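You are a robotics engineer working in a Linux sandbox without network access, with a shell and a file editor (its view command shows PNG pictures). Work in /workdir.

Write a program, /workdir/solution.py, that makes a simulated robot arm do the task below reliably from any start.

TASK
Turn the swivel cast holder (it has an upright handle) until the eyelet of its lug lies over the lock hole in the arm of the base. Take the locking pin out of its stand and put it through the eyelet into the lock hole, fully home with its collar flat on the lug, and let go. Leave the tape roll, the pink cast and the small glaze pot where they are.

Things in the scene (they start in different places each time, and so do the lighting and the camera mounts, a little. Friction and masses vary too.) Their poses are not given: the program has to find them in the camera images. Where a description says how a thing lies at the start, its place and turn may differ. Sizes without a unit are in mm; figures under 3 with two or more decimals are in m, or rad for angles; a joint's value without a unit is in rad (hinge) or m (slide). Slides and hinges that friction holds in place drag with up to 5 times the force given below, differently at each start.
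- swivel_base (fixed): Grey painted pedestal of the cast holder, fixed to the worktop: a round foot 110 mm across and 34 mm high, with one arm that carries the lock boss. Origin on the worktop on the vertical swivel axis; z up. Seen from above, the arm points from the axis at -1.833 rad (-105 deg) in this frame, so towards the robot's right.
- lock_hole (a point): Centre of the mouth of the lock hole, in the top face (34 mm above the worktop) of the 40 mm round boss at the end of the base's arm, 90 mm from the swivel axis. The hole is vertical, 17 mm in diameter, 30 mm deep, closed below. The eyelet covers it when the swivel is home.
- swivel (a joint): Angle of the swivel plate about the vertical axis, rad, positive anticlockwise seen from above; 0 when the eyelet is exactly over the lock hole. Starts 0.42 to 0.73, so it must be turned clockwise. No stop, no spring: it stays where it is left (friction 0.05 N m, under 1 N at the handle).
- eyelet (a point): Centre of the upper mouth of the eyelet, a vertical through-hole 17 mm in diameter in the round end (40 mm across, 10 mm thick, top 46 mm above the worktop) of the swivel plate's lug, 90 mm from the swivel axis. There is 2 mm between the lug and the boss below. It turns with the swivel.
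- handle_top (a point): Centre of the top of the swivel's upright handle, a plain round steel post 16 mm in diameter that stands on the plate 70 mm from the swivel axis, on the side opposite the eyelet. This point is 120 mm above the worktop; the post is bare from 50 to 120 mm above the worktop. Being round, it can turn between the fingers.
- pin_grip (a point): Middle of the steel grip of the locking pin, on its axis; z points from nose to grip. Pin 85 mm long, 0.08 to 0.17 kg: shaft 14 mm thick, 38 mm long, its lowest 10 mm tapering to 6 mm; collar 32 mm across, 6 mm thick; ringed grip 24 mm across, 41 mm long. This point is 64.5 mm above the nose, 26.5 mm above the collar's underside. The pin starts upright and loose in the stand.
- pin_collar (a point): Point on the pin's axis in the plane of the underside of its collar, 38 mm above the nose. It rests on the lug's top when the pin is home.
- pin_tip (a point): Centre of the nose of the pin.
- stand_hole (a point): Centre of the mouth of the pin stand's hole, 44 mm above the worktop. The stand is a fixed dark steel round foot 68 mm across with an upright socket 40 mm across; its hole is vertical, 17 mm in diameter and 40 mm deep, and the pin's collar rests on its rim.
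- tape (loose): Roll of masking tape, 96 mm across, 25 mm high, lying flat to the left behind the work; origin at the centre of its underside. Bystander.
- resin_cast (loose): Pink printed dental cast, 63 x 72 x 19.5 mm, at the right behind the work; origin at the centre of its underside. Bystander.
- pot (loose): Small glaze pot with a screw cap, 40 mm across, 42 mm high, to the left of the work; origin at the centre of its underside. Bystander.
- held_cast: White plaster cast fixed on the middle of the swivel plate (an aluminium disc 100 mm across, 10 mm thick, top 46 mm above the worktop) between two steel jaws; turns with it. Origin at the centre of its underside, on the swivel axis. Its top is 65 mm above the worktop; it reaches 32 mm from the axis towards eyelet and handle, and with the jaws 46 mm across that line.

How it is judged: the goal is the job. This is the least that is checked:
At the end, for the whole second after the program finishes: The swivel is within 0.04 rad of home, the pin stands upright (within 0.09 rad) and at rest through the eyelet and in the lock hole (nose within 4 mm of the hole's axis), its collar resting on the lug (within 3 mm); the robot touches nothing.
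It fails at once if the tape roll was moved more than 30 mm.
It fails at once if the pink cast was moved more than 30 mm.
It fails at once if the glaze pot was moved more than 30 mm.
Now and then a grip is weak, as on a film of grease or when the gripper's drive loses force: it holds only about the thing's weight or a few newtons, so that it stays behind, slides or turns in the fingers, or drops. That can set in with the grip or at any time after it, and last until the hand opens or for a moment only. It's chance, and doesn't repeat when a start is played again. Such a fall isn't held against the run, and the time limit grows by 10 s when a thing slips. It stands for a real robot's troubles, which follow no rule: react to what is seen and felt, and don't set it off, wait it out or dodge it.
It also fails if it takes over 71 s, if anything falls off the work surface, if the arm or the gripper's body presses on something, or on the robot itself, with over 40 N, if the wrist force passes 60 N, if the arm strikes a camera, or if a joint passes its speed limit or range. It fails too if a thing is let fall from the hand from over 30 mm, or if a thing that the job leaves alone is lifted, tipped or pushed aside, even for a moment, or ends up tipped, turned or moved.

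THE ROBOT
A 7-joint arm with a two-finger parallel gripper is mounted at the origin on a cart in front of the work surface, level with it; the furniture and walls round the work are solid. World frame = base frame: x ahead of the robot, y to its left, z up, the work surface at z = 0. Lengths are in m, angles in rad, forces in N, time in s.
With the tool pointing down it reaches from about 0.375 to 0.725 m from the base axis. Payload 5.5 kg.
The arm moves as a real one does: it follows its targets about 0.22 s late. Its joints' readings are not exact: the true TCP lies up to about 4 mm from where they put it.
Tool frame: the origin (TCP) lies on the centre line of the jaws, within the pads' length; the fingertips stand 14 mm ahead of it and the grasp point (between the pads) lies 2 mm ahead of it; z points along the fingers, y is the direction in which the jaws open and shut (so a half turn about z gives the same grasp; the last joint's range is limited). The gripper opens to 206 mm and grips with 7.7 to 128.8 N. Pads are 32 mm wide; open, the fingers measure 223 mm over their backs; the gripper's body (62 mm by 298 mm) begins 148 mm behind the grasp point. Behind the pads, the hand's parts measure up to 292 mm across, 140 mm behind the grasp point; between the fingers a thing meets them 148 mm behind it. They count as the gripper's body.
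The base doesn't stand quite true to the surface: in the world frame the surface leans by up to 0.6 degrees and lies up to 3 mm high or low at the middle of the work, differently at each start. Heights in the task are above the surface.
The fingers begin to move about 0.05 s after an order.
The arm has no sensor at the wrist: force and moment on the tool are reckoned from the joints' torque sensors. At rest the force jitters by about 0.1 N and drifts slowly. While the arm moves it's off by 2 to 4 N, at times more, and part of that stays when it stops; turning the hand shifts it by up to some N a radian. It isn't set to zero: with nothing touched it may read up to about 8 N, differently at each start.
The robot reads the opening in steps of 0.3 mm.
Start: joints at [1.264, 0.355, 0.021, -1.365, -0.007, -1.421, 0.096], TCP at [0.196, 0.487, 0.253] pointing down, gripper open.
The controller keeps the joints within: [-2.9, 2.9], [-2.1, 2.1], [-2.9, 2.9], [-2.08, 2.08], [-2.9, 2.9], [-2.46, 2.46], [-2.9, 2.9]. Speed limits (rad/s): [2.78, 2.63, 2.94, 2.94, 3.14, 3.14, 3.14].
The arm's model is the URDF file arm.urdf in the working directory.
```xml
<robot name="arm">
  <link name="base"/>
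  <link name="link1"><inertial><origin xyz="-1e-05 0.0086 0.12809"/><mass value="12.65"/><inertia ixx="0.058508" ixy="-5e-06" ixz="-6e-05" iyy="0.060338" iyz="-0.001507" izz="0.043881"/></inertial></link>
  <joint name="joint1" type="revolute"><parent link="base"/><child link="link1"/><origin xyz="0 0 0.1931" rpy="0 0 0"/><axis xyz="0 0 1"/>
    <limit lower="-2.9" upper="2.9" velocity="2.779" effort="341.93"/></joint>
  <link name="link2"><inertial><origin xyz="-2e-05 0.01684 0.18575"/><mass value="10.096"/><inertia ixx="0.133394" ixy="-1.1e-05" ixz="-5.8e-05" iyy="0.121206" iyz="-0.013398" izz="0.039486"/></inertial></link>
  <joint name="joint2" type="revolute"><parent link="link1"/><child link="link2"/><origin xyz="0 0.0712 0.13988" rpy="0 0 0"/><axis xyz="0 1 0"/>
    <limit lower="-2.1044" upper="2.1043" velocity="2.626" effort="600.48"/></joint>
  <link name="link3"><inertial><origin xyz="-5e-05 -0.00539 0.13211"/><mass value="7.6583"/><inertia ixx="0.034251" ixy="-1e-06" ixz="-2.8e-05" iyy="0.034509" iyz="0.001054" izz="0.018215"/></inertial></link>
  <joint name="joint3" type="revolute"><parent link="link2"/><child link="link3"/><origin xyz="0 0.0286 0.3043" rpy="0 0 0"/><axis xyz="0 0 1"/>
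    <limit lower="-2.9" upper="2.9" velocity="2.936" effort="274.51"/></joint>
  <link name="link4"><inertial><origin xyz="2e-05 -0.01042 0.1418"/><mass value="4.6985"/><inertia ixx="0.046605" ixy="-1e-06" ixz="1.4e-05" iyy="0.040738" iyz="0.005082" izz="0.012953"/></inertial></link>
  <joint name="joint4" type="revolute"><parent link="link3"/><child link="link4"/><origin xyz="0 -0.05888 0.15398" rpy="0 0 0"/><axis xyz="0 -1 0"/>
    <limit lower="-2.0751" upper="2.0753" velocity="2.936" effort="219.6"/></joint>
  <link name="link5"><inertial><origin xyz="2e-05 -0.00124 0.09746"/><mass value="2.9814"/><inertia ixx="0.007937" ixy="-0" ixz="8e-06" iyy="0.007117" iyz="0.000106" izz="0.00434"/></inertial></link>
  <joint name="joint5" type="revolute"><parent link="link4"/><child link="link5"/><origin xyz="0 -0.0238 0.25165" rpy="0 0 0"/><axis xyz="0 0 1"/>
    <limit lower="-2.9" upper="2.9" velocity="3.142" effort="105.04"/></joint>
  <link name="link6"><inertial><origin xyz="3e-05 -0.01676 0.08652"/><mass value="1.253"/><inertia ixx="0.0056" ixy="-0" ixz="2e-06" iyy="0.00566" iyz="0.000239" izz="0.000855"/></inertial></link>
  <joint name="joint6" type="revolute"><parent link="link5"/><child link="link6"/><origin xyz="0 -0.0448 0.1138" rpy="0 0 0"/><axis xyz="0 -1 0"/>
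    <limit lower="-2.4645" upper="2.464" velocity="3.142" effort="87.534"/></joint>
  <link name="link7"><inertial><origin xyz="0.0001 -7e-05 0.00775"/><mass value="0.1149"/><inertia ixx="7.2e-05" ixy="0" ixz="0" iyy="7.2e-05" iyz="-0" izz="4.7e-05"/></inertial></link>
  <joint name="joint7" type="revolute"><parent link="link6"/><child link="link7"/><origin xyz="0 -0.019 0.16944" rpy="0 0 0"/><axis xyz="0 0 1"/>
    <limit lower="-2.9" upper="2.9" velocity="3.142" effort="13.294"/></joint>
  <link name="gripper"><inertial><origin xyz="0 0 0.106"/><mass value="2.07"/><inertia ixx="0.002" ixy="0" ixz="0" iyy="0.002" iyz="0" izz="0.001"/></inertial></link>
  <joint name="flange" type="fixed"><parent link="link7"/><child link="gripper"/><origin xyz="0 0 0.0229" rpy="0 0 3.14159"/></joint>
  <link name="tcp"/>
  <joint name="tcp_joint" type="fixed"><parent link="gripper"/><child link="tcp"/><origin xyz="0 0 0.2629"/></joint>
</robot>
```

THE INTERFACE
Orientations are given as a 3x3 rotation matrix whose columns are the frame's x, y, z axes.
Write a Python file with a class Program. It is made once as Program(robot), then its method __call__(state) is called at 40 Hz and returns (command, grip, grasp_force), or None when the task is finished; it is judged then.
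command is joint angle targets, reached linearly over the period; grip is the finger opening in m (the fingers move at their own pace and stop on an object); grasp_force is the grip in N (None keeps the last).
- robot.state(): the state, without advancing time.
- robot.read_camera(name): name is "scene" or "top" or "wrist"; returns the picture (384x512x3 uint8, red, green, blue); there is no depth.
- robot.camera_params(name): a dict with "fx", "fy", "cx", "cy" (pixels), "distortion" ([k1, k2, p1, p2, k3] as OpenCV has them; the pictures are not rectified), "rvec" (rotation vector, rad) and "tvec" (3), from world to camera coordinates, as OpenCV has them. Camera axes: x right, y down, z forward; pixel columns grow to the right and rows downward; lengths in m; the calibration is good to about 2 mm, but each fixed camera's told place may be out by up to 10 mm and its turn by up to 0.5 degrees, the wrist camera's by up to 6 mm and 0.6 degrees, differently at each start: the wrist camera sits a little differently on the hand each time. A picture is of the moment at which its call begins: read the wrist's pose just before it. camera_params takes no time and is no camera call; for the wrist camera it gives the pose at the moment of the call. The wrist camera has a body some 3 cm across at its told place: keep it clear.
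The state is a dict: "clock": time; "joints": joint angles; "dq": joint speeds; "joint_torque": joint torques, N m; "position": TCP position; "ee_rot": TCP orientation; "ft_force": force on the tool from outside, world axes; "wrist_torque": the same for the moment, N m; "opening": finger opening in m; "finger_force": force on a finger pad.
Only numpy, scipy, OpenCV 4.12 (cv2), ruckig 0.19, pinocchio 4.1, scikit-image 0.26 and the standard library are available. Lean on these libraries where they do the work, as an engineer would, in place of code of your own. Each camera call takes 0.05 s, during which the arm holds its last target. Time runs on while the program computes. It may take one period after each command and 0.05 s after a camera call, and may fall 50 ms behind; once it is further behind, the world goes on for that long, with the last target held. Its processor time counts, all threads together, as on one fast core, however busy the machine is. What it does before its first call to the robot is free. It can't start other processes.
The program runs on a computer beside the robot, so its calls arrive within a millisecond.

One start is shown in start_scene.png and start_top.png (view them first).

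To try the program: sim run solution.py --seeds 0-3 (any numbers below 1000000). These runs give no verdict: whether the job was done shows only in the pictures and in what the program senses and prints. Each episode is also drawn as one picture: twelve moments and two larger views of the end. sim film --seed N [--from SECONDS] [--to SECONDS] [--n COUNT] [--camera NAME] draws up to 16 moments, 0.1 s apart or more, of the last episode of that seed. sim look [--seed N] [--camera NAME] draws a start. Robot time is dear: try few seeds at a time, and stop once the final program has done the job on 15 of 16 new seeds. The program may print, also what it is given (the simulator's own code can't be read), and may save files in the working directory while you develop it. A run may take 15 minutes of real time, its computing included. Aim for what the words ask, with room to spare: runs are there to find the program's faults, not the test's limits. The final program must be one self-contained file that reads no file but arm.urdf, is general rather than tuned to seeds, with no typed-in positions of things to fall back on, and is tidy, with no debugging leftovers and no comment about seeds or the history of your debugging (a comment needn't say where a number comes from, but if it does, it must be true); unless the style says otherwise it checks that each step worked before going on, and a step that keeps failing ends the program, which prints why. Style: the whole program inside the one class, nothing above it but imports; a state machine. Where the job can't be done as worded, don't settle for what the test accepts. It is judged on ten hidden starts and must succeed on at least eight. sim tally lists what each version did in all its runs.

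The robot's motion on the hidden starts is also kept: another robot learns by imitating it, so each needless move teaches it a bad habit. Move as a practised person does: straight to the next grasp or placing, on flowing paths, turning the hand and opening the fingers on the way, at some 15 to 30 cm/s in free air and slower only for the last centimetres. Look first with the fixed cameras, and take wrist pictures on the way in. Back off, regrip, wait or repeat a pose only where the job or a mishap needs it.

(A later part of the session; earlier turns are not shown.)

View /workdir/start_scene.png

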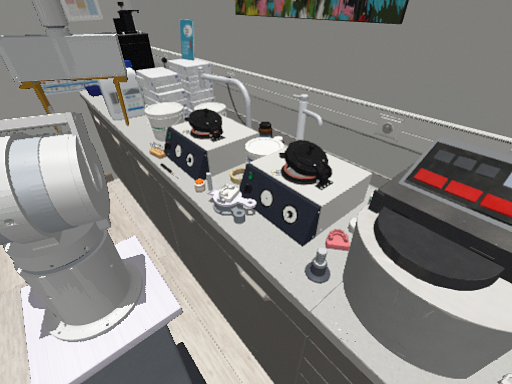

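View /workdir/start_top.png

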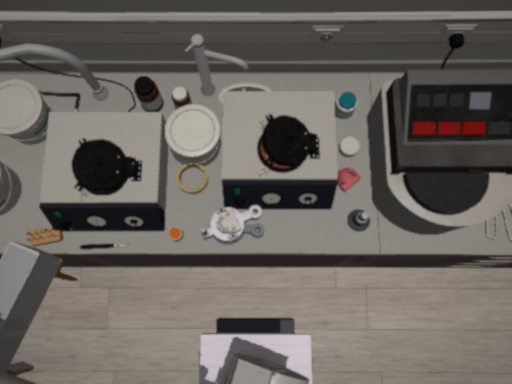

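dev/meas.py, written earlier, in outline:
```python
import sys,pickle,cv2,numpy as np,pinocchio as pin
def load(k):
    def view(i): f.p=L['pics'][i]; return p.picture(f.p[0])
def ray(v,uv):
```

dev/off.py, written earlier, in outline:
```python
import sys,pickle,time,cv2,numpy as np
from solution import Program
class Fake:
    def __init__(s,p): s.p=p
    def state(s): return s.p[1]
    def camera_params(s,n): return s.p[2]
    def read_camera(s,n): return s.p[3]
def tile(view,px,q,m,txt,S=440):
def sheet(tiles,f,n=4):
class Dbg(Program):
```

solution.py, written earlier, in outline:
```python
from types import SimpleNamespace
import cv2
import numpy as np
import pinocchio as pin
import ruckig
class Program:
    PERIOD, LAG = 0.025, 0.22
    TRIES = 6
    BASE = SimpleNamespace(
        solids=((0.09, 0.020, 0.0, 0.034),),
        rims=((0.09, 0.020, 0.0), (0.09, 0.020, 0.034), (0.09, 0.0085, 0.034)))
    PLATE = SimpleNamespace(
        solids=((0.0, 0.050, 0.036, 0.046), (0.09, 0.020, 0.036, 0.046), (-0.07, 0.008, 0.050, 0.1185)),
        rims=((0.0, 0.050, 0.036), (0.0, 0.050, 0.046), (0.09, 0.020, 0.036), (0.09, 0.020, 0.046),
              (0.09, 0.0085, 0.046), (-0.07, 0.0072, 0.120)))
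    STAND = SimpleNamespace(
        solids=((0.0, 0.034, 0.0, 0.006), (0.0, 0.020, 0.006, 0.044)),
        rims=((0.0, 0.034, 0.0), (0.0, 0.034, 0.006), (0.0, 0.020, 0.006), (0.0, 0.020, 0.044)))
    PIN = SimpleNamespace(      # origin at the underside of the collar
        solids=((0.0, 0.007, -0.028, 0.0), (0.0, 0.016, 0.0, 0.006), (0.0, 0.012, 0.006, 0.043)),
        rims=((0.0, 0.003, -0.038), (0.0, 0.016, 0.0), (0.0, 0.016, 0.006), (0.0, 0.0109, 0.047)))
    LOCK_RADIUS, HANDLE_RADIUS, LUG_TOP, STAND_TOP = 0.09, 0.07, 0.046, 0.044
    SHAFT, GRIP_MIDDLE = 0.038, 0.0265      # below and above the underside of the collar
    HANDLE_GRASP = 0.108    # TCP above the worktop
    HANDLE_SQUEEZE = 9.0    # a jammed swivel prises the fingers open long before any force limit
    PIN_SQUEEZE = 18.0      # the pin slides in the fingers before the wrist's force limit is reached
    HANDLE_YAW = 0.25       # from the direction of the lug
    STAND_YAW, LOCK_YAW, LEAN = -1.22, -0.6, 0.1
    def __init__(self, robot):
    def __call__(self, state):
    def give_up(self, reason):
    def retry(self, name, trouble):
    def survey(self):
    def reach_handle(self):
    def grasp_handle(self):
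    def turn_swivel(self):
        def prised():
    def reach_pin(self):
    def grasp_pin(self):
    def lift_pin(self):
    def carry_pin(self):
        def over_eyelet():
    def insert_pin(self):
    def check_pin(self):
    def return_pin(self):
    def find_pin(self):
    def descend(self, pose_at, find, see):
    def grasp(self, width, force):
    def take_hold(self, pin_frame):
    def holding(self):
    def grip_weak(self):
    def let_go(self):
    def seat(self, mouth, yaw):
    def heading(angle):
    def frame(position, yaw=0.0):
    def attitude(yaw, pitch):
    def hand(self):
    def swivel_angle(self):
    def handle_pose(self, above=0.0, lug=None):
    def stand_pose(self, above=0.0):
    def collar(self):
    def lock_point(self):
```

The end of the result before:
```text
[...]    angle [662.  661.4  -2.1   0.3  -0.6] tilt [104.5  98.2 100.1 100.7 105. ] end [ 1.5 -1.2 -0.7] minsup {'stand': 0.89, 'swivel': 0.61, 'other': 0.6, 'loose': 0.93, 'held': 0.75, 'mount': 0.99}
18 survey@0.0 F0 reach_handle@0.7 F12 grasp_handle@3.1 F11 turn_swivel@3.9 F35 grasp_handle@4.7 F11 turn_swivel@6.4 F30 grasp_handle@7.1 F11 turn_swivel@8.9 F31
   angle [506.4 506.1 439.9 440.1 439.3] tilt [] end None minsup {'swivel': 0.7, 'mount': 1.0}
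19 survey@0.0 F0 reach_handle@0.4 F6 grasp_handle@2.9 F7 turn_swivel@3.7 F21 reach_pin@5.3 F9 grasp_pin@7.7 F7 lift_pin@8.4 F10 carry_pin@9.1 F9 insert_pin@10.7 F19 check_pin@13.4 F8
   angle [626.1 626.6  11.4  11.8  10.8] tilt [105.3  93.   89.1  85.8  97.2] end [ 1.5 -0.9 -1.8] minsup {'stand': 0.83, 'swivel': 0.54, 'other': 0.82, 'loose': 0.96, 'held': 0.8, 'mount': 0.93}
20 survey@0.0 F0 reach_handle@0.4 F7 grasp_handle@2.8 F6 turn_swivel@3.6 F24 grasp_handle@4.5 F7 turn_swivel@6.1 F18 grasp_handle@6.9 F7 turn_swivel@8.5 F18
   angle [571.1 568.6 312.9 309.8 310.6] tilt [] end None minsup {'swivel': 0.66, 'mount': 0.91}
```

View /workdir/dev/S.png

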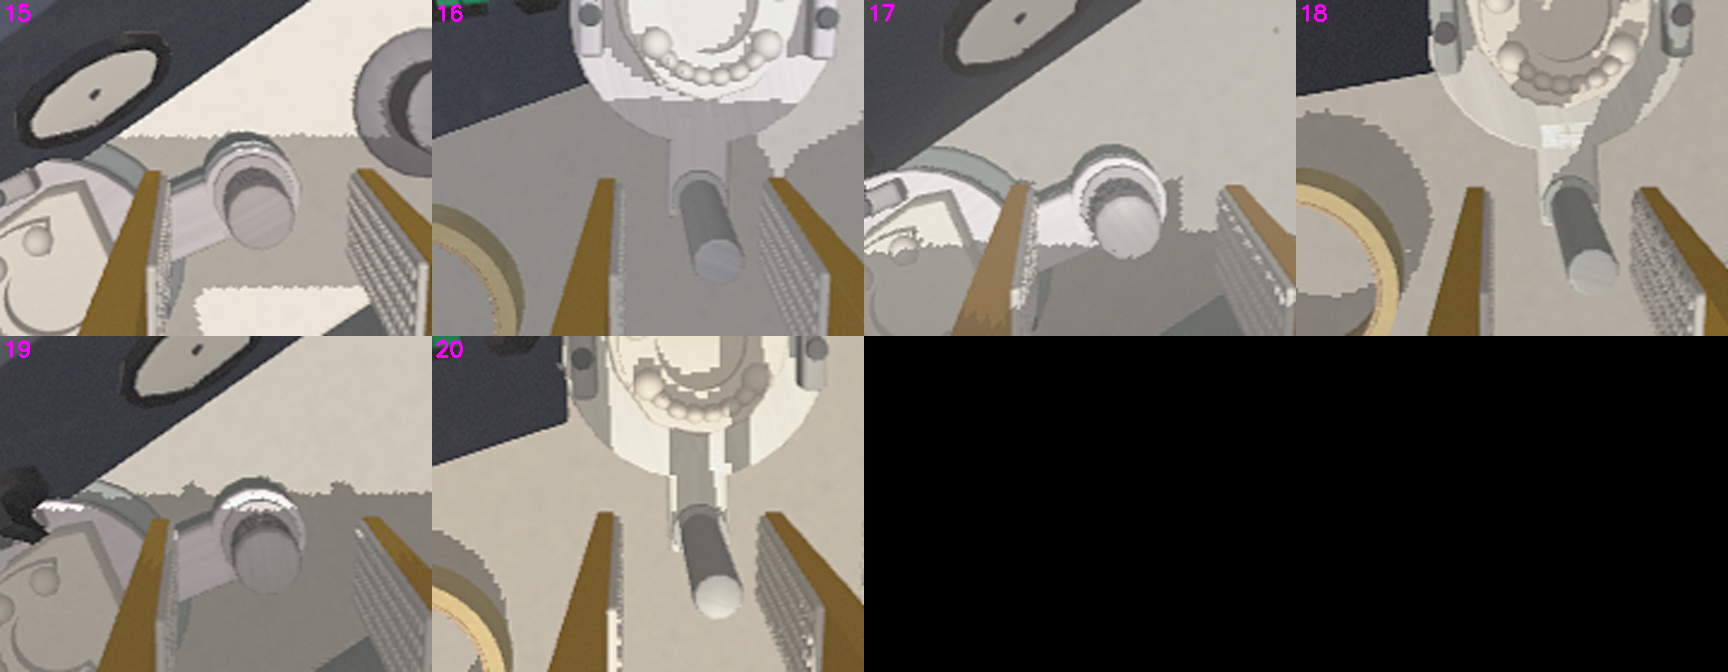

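```bash
cd /workdir; python - <<'E'
import pickle,cv2,numpy as np,sys,glob
sys.path.insert(0,'dev'); from meas import *
np.set_printoptions(precision=1,suppress=True)
for f in sorted(glob.glob('dev/logs/*')):
    L=pickle.load(open(f,'rb')); F=[x for x in L['fits'] if x[0]=='swivel']; print(f,F[1][3]*1000,'end lug %.3f'%F[-1][3][4])
T=[]
for k in (16,18,20,17,19,7):
    L,p,view=load(k); F=[x for x in L['fits'] if x[0]=='swivel']; col=[]
    for f in (F[1],F[2]):
        v=view(f[1]); g=p.grid(np.array([.49,.05,0]),(.075,.075),.0005); im=np.exp(p.flatten(v,g,.058))-12
        col.append((255*(im[::-1,::-1,::-1].clip(0,255)/255)**.55).astype(np.uint8))
    T.append(np.vstack(col))
cv2.imwrite('dev/W.png',np.hstack(T))
E
```

View /workdir/dev/W.png

```text
dev/logs/000.pkl [  474.8   -19.5    -3.2 -1852.1 -1239.1] end lug -1.860
dev/logs/001.pkl [  477.9   -57.2    -1.4 -1843.3 -1118.2] end lug -1.847
dev/logs/002.pkl [  470.1   -56.1     1.5 -1897.7 -1422.6] end lug -1.895
dev/logs/003.pkl [  477.5    85.3    -0.2 -1784.2 -1063.9] end lug -1.783
dev/logs/004.pkl [  457.6   -37.3     2.5 -1801.9 -1145.4] end lug -1.804
dev/logs/005.pkl [  460.5    83.     -1.7 -1933.2 -1421.1] end lug -1.927
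dev/logs/006.pkl [  461.9     6.2    -3.1 -1800.5 -1289.2] end lug -1.800
dev/logs/007.pkl [  473.3    62.5     0.1 -1795.2 -1185. ] end lug -1.782
dev/logs/008.pkl [  466.9    65.5    -1.5 -1895.6 -1467.4] end lug -1.885
dev/logs/009.pkl [  477.8    20.7    -3.7 -1821.9 -1186.1] end lug -1.826
dev/logs/010.pkl [  469.4   -18.7    -1.2 -1770.8 -1188.2] end lug -1.777
dev/logs/011.pkl [  474.7    -2.4    -4.7 -1872.3 -1178. ] end lug -1.875
dev/logs/012.pkl [  457.3   -33.8     1.8 -1815.5 -1357.3] end lug -1.818
dev/logs/013.pkl [  472.4    17.1     1.7 -1684.5  -872.3] end lug -0.872
dev/logs/014.pkl [  467.     65.6    -1.4 -1895.7 -1467.5] end lug -1.467
dev/logs/015.pkl [  479.2    15.7    -0.8 -1765.  -1053.5] end lug -1.783
dev/logs/016.pkl [  466.9    65.6    -1.2 -1894.8 -1468.6] end lug -1.653
dev/logs/017.pkl [  466.1    48.6     0.  -1766.1 -1104.7] end lug -1.768
dev/logs/018.pkl [  473.7    65.1     0.5 -1815.8 -1309.7] end lug -1.378
dev/logs/019.pkl [  474.8    60.3    -1.4 -1791.1 -1164.5] end lug -1.780
dev/logs/020.pkl [  460.1    61.7    -4.7 -1859.2 -1290.5] end lug -1.546
```

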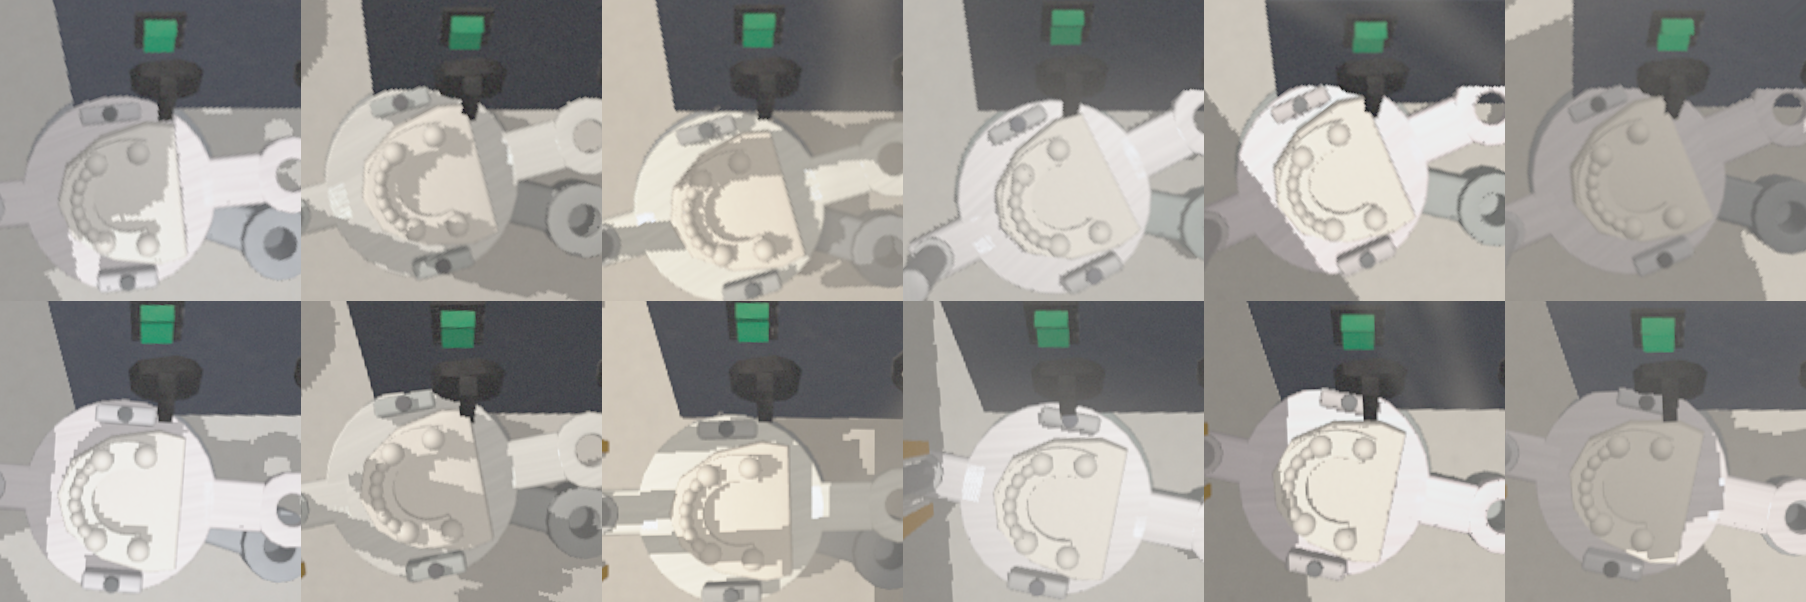

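```bash
cd /workdir; cat > dev/kin.py <<'E'
import sys,pickle,numpy as np,pinocchio as pin
sys.path.insert(0,'dev'); from off import Fake
from solution import Program
np.set_printoptions(precision=2,suppress=True,linewidth=200)
L=pickle.load(open('dev/logs/015.pkl','rb'))
for side in (-2.2,-2.35):
  for lock in ((.43,0.0),(.47,-.14),(.425,-.14),(.465,0.0)):
    for nose in (-3.0,0,2.3):
        p=Program(Fake(L['pics'][0])); Q=[]
        for g in [(.45,-.28,.15,-1.22,0),(.45,-.2,.2,nose,-.26),(.45,-.2,.02,nose,-.26),(.45,-.2,.2,nose,-.26),(*lock,.22,side,0),(*lock,.16,side,1.41),(*lock,.075,side,1.41)]:
            p.move(np.array(g))
            while p.strokes: p.follow_strokes(); Q.append(p.joints.copy())
        Q=np.array(Q); pin.forwardKinematics(p.model,p.data,Q[-1]); J=np.array([p.data.oMi[i].translation for i in range(2,8)])
        print(side,lock,nose,'end',Q[-1],'max',abs(Q).max(0),'v',(abs(np.diff(Q,axis=0)).max()*40).round(2),'elbow',J[2],'wrist',J[4],'cam %.2f'%np.linalg.norm(J-[.095,-.53,.6],axis=1).min())
E
python dev/kin.py
```

```text
-2.2 (0.43, 0.0) -3.0 end [-0.91  1.25 -0.28 -1.82  1.22 -1.68 -0.02] max [1.26 1.25 1.12 1.94 1.22 1.76 2.28] v 2.59 elbow [ 0.3  -0.31  0.49] wrist [ 0.18 -0.37  0.15] cam 0.32
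-2.2 (0.43, 0.0) 0 end [-0.93  1.23 -0.24 -1.83  1.2  -1.65 -0.  ] max [1.26 1.23 0.97 1.98 1.2  1.73 1.91] v 2.68 elbow [ 0.29 -0.32  0.5 ] wrist [ 0.18 -0.37  0.15] cam 0.30
-2.2 (0.43, 0.0) 2.3 end [-1.01  1.2  -0.14 -1.85  1.14 -1.56  0.03] max [1.26 1.2  0.66 1.98 1.14 1.64 2.69] v 3.0 elbow [ 0.26 -0.34  0.51] wrist [ 0.18 -0.37  0.15] cam 0.27
-2.2 (0.47, -0.14) -3.0 end [-1.02  1.27 -0.23 -1.41  1.18 -1.8   0.33] max [1.26 1.27 1.07 1.85 1.18 1.87 2.28] v 1.8 elbow [ 0.26 -0.35  0.48] wrist [ 0.22 -0.51  0.15] cam 0.28
-2.2 (0.47, -0.14) 0 end [-1.04  1.26 -0.2  -1.42  1.15 -1.78  0.34] max [1.26 1.26 0.9  1.98 1.16 1.85 1.62] v 1.99 elbow [ 0.26 -0.35  0.49] wrist [ 0.22 -0.51  0.15] cam 0.27
-2.2 (0.47, -0.14) 2.3 end [-1.08  1.23 -0.13 -1.44  1.11 -1.73  0.36] max [1.26 1.23 0.74 1.85 1.12 1.8  2.69] v 1.79 elbow [ 0.24 -0.36  0.49] wrist [ 0.22 -0.51  0.15] cam 0.25
-2.2 (0.425, -0.14) -3.0 end [-1.08  1.27 -0.24 -1.46  1.11 -1.81  0.26] max [1.26 1.27 1.08 1.85 1.11 1.88 2.28] v 2.04 elbow [ 0.24 -0.36  0.48] wrist [ 0.18 -0.51  0.15] cam 0.25
-2.2 (0.425, -0.14) 0 end [-1.09  1.26 -0.22 -1.47  1.09 -1.79  0.27] max [1.26 1.26 0.95 1.98 1.1  1.86 1.58] v 2.04 elbow [ 0.24 -0.36  0.49] wrist [ 0.18 -0.51  0.15] cam 0.25
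-2.2 (0.425, -0.14) 2.3 end [-1.14  1.23 -0.13 -1.49  1.04 -1.73  0.3 ] max [1.26 1.23 0.72 1.85 1.05 1.81 2.69] v 1.99 elbow [ 0.22 -0.37  0.49] wrist [ 0.18 -0.51  0.15] cam 0.22
-2.2 (0.465, 0.0) -3.0 end [-0.84  1.24 -0.28 -1.78  1.28 -1.7   0.05] max [1.26 1.24 1.1  1.89 1.28 1.76 2.28] v 2.32 elbow [ 0.32 -0.29  0.49] wrist [ 0.22 -0.37  0.15] cam 0.34
-2.2 (0.465, 0.0) 0 end [-0.88  1.23 -0.23 -1.79  1.26 -1.66  0.06] max [1.26 1.23 0.93 1.98 1.26 1.72 1.9 ] v 2.46 elbow [ 0.31 -0.3   0.5 ] wrist [ 0.22 -0.37  0.15] cam 0.33
-2.2 (0.465, 0.0) 2.3 end [-0.95  1.19 -0.13 -1.81  1.2  -1.57  0.09] max [1.26 1.19 0.66 1.93 1.2  1.64 2.69] v 2.72 elbow [ 0.28 -0.32  0.51] wrist [ 0.22 -0.37  0.15] cam 0.29
-2.35 (0.43, 0.0) -3.0 end [-0.98  1.27 -0.28 -1.97  1.28 -1.64 -0.16] max [1.26 1.27 1.15 2.09 1.28 1.71 2.28] v 3.04 elbow [ 0.28 -0.34  0.48] wrist [ 0.13 -0.33  0.14] cam 0.29
-2.35 (0.43, 0.0) 0 end [-1.    1.26 -0.25 -1.97  1.27 -1.61 -0.15] max [1.26 1.26 1.02 2.1  1.27 1.68 2.03] v 3.23 elbow [ 0.27 -0.34  0.49] wrist [ 0.13 -0.33  0.15] cam 0.28
-2.35 (0.43, 0.0) 2.3 end [-1.06  1.23 -0.17 -1.99  1.23 -1.54 -0.13] max [1.26 1.23 0.66 2.12 1.23 1.61 2.69] v 3.59 elbow [ 0.24 -0.35  0.5 ] wrist [ 0.13 -0.33  0.15] cam 0.25
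-2.35 (0.47, -0.14) -3.0 end [-1.05  1.25 -0.26 -1.58  1.25 -1.75  0.22] max [1.26 1.25 1.07 1.85 1.25 1.81 2.28] v 1.91 elbow [ 0.25 -0.35  0.49] wrist [ 0.17 -0.47  0.15] cam 0.26
-2.35 (0.47, -0.14) 0 end [-1.08  1.24 -0.23 -1.59  1.23 -1.72  0.23] max [1.26 1.24 0.94 1.98 1.23 1.78 1.74] v 1.99 elbow [ 0.24 -0.36  0.5 ] wrist [ 0.17 -0.47  0.15] cam 0.25
-2.35 (0.47, -0.14) 2.3 end [-1.12  1.21 -0.16 -1.61  1.19 -1.67  0.24] max [1.26 1.21 0.78 1.85 1.19 1.74 2.69] v 2.07 elbow [ 0.22 -0.36  0.5 ] wrist [ 0.17 -0.47  0.15] cam 0.23
-2.35 (0.425, -0.14) -3.0 end [-1.13  1.25 -0.27 -1.62  1.17 -1.75  0.15] max [1.26 1.25 1.09 1.85 1.17 1.82 2.28] v 2.17 elbow [ 0.22 -0.37  0.49] wrist [ 0.12 -0.47  0.15] cam 0.23
-2.35 (0.425, -0.14) 0 end [-1.14  1.24 -0.24 -1.63  1.16 -1.73  0.16] max [1.26 1.24 0.99 1.98 1.16 1.8  1.71] v 2.16 elbow [ 0.22 -0.37  0.49] wrist [ 0.12 -0.47  0.15] cam 0.22
-2.35 (0.425, -0.14) 2.3 end [-1.19  1.21 -0.16 -1.65  1.12 -1.67  0.19] max [1.26 1.21 0.76 1.85 1.12 1.75 2.69] v 2.26 elbow [ 0.2  -0.38  0.5 ] wrist [ 0.12 -0.47  0.15] cam 0.20
-2.35 (0.465, 0.0) -3.0 end [-0.9   1.26 -0.28 -1.93  1.36 -1.67 -0.1 ] max [1.26 1.26 1.11 2.04 1.36 1.73 2.28] v 2.8 elbow [ 0.3  -0.31  0.49] wrist [ 0.16 -0.33  0.15] cam 0.32
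-2.35 (0.465, 0.0) 0 end [-0.93  1.25 -0.25 -1.94  1.34 -1.63 -0.09] max [1.26 1.25 0.97 2.05 1.34 1.69 2.03] v 2.96 elbow [ 0.29 -0.32  0.49] wrist [ 0.16 -0.33  0.15] cam 0.31
-2.35 (0.465, 0.0) 2.3 end [-0.99  1.22 -0.16 -1.96  1.3  -1.55 -0.07] max [1.26 1.22 0.66 2.07 1.3  1.61 2.69] v 3.26 elbow [ 0.27 -0.33  0.5 ] wrist [ 0.16 -0.33  0.15] cam 0.28
```

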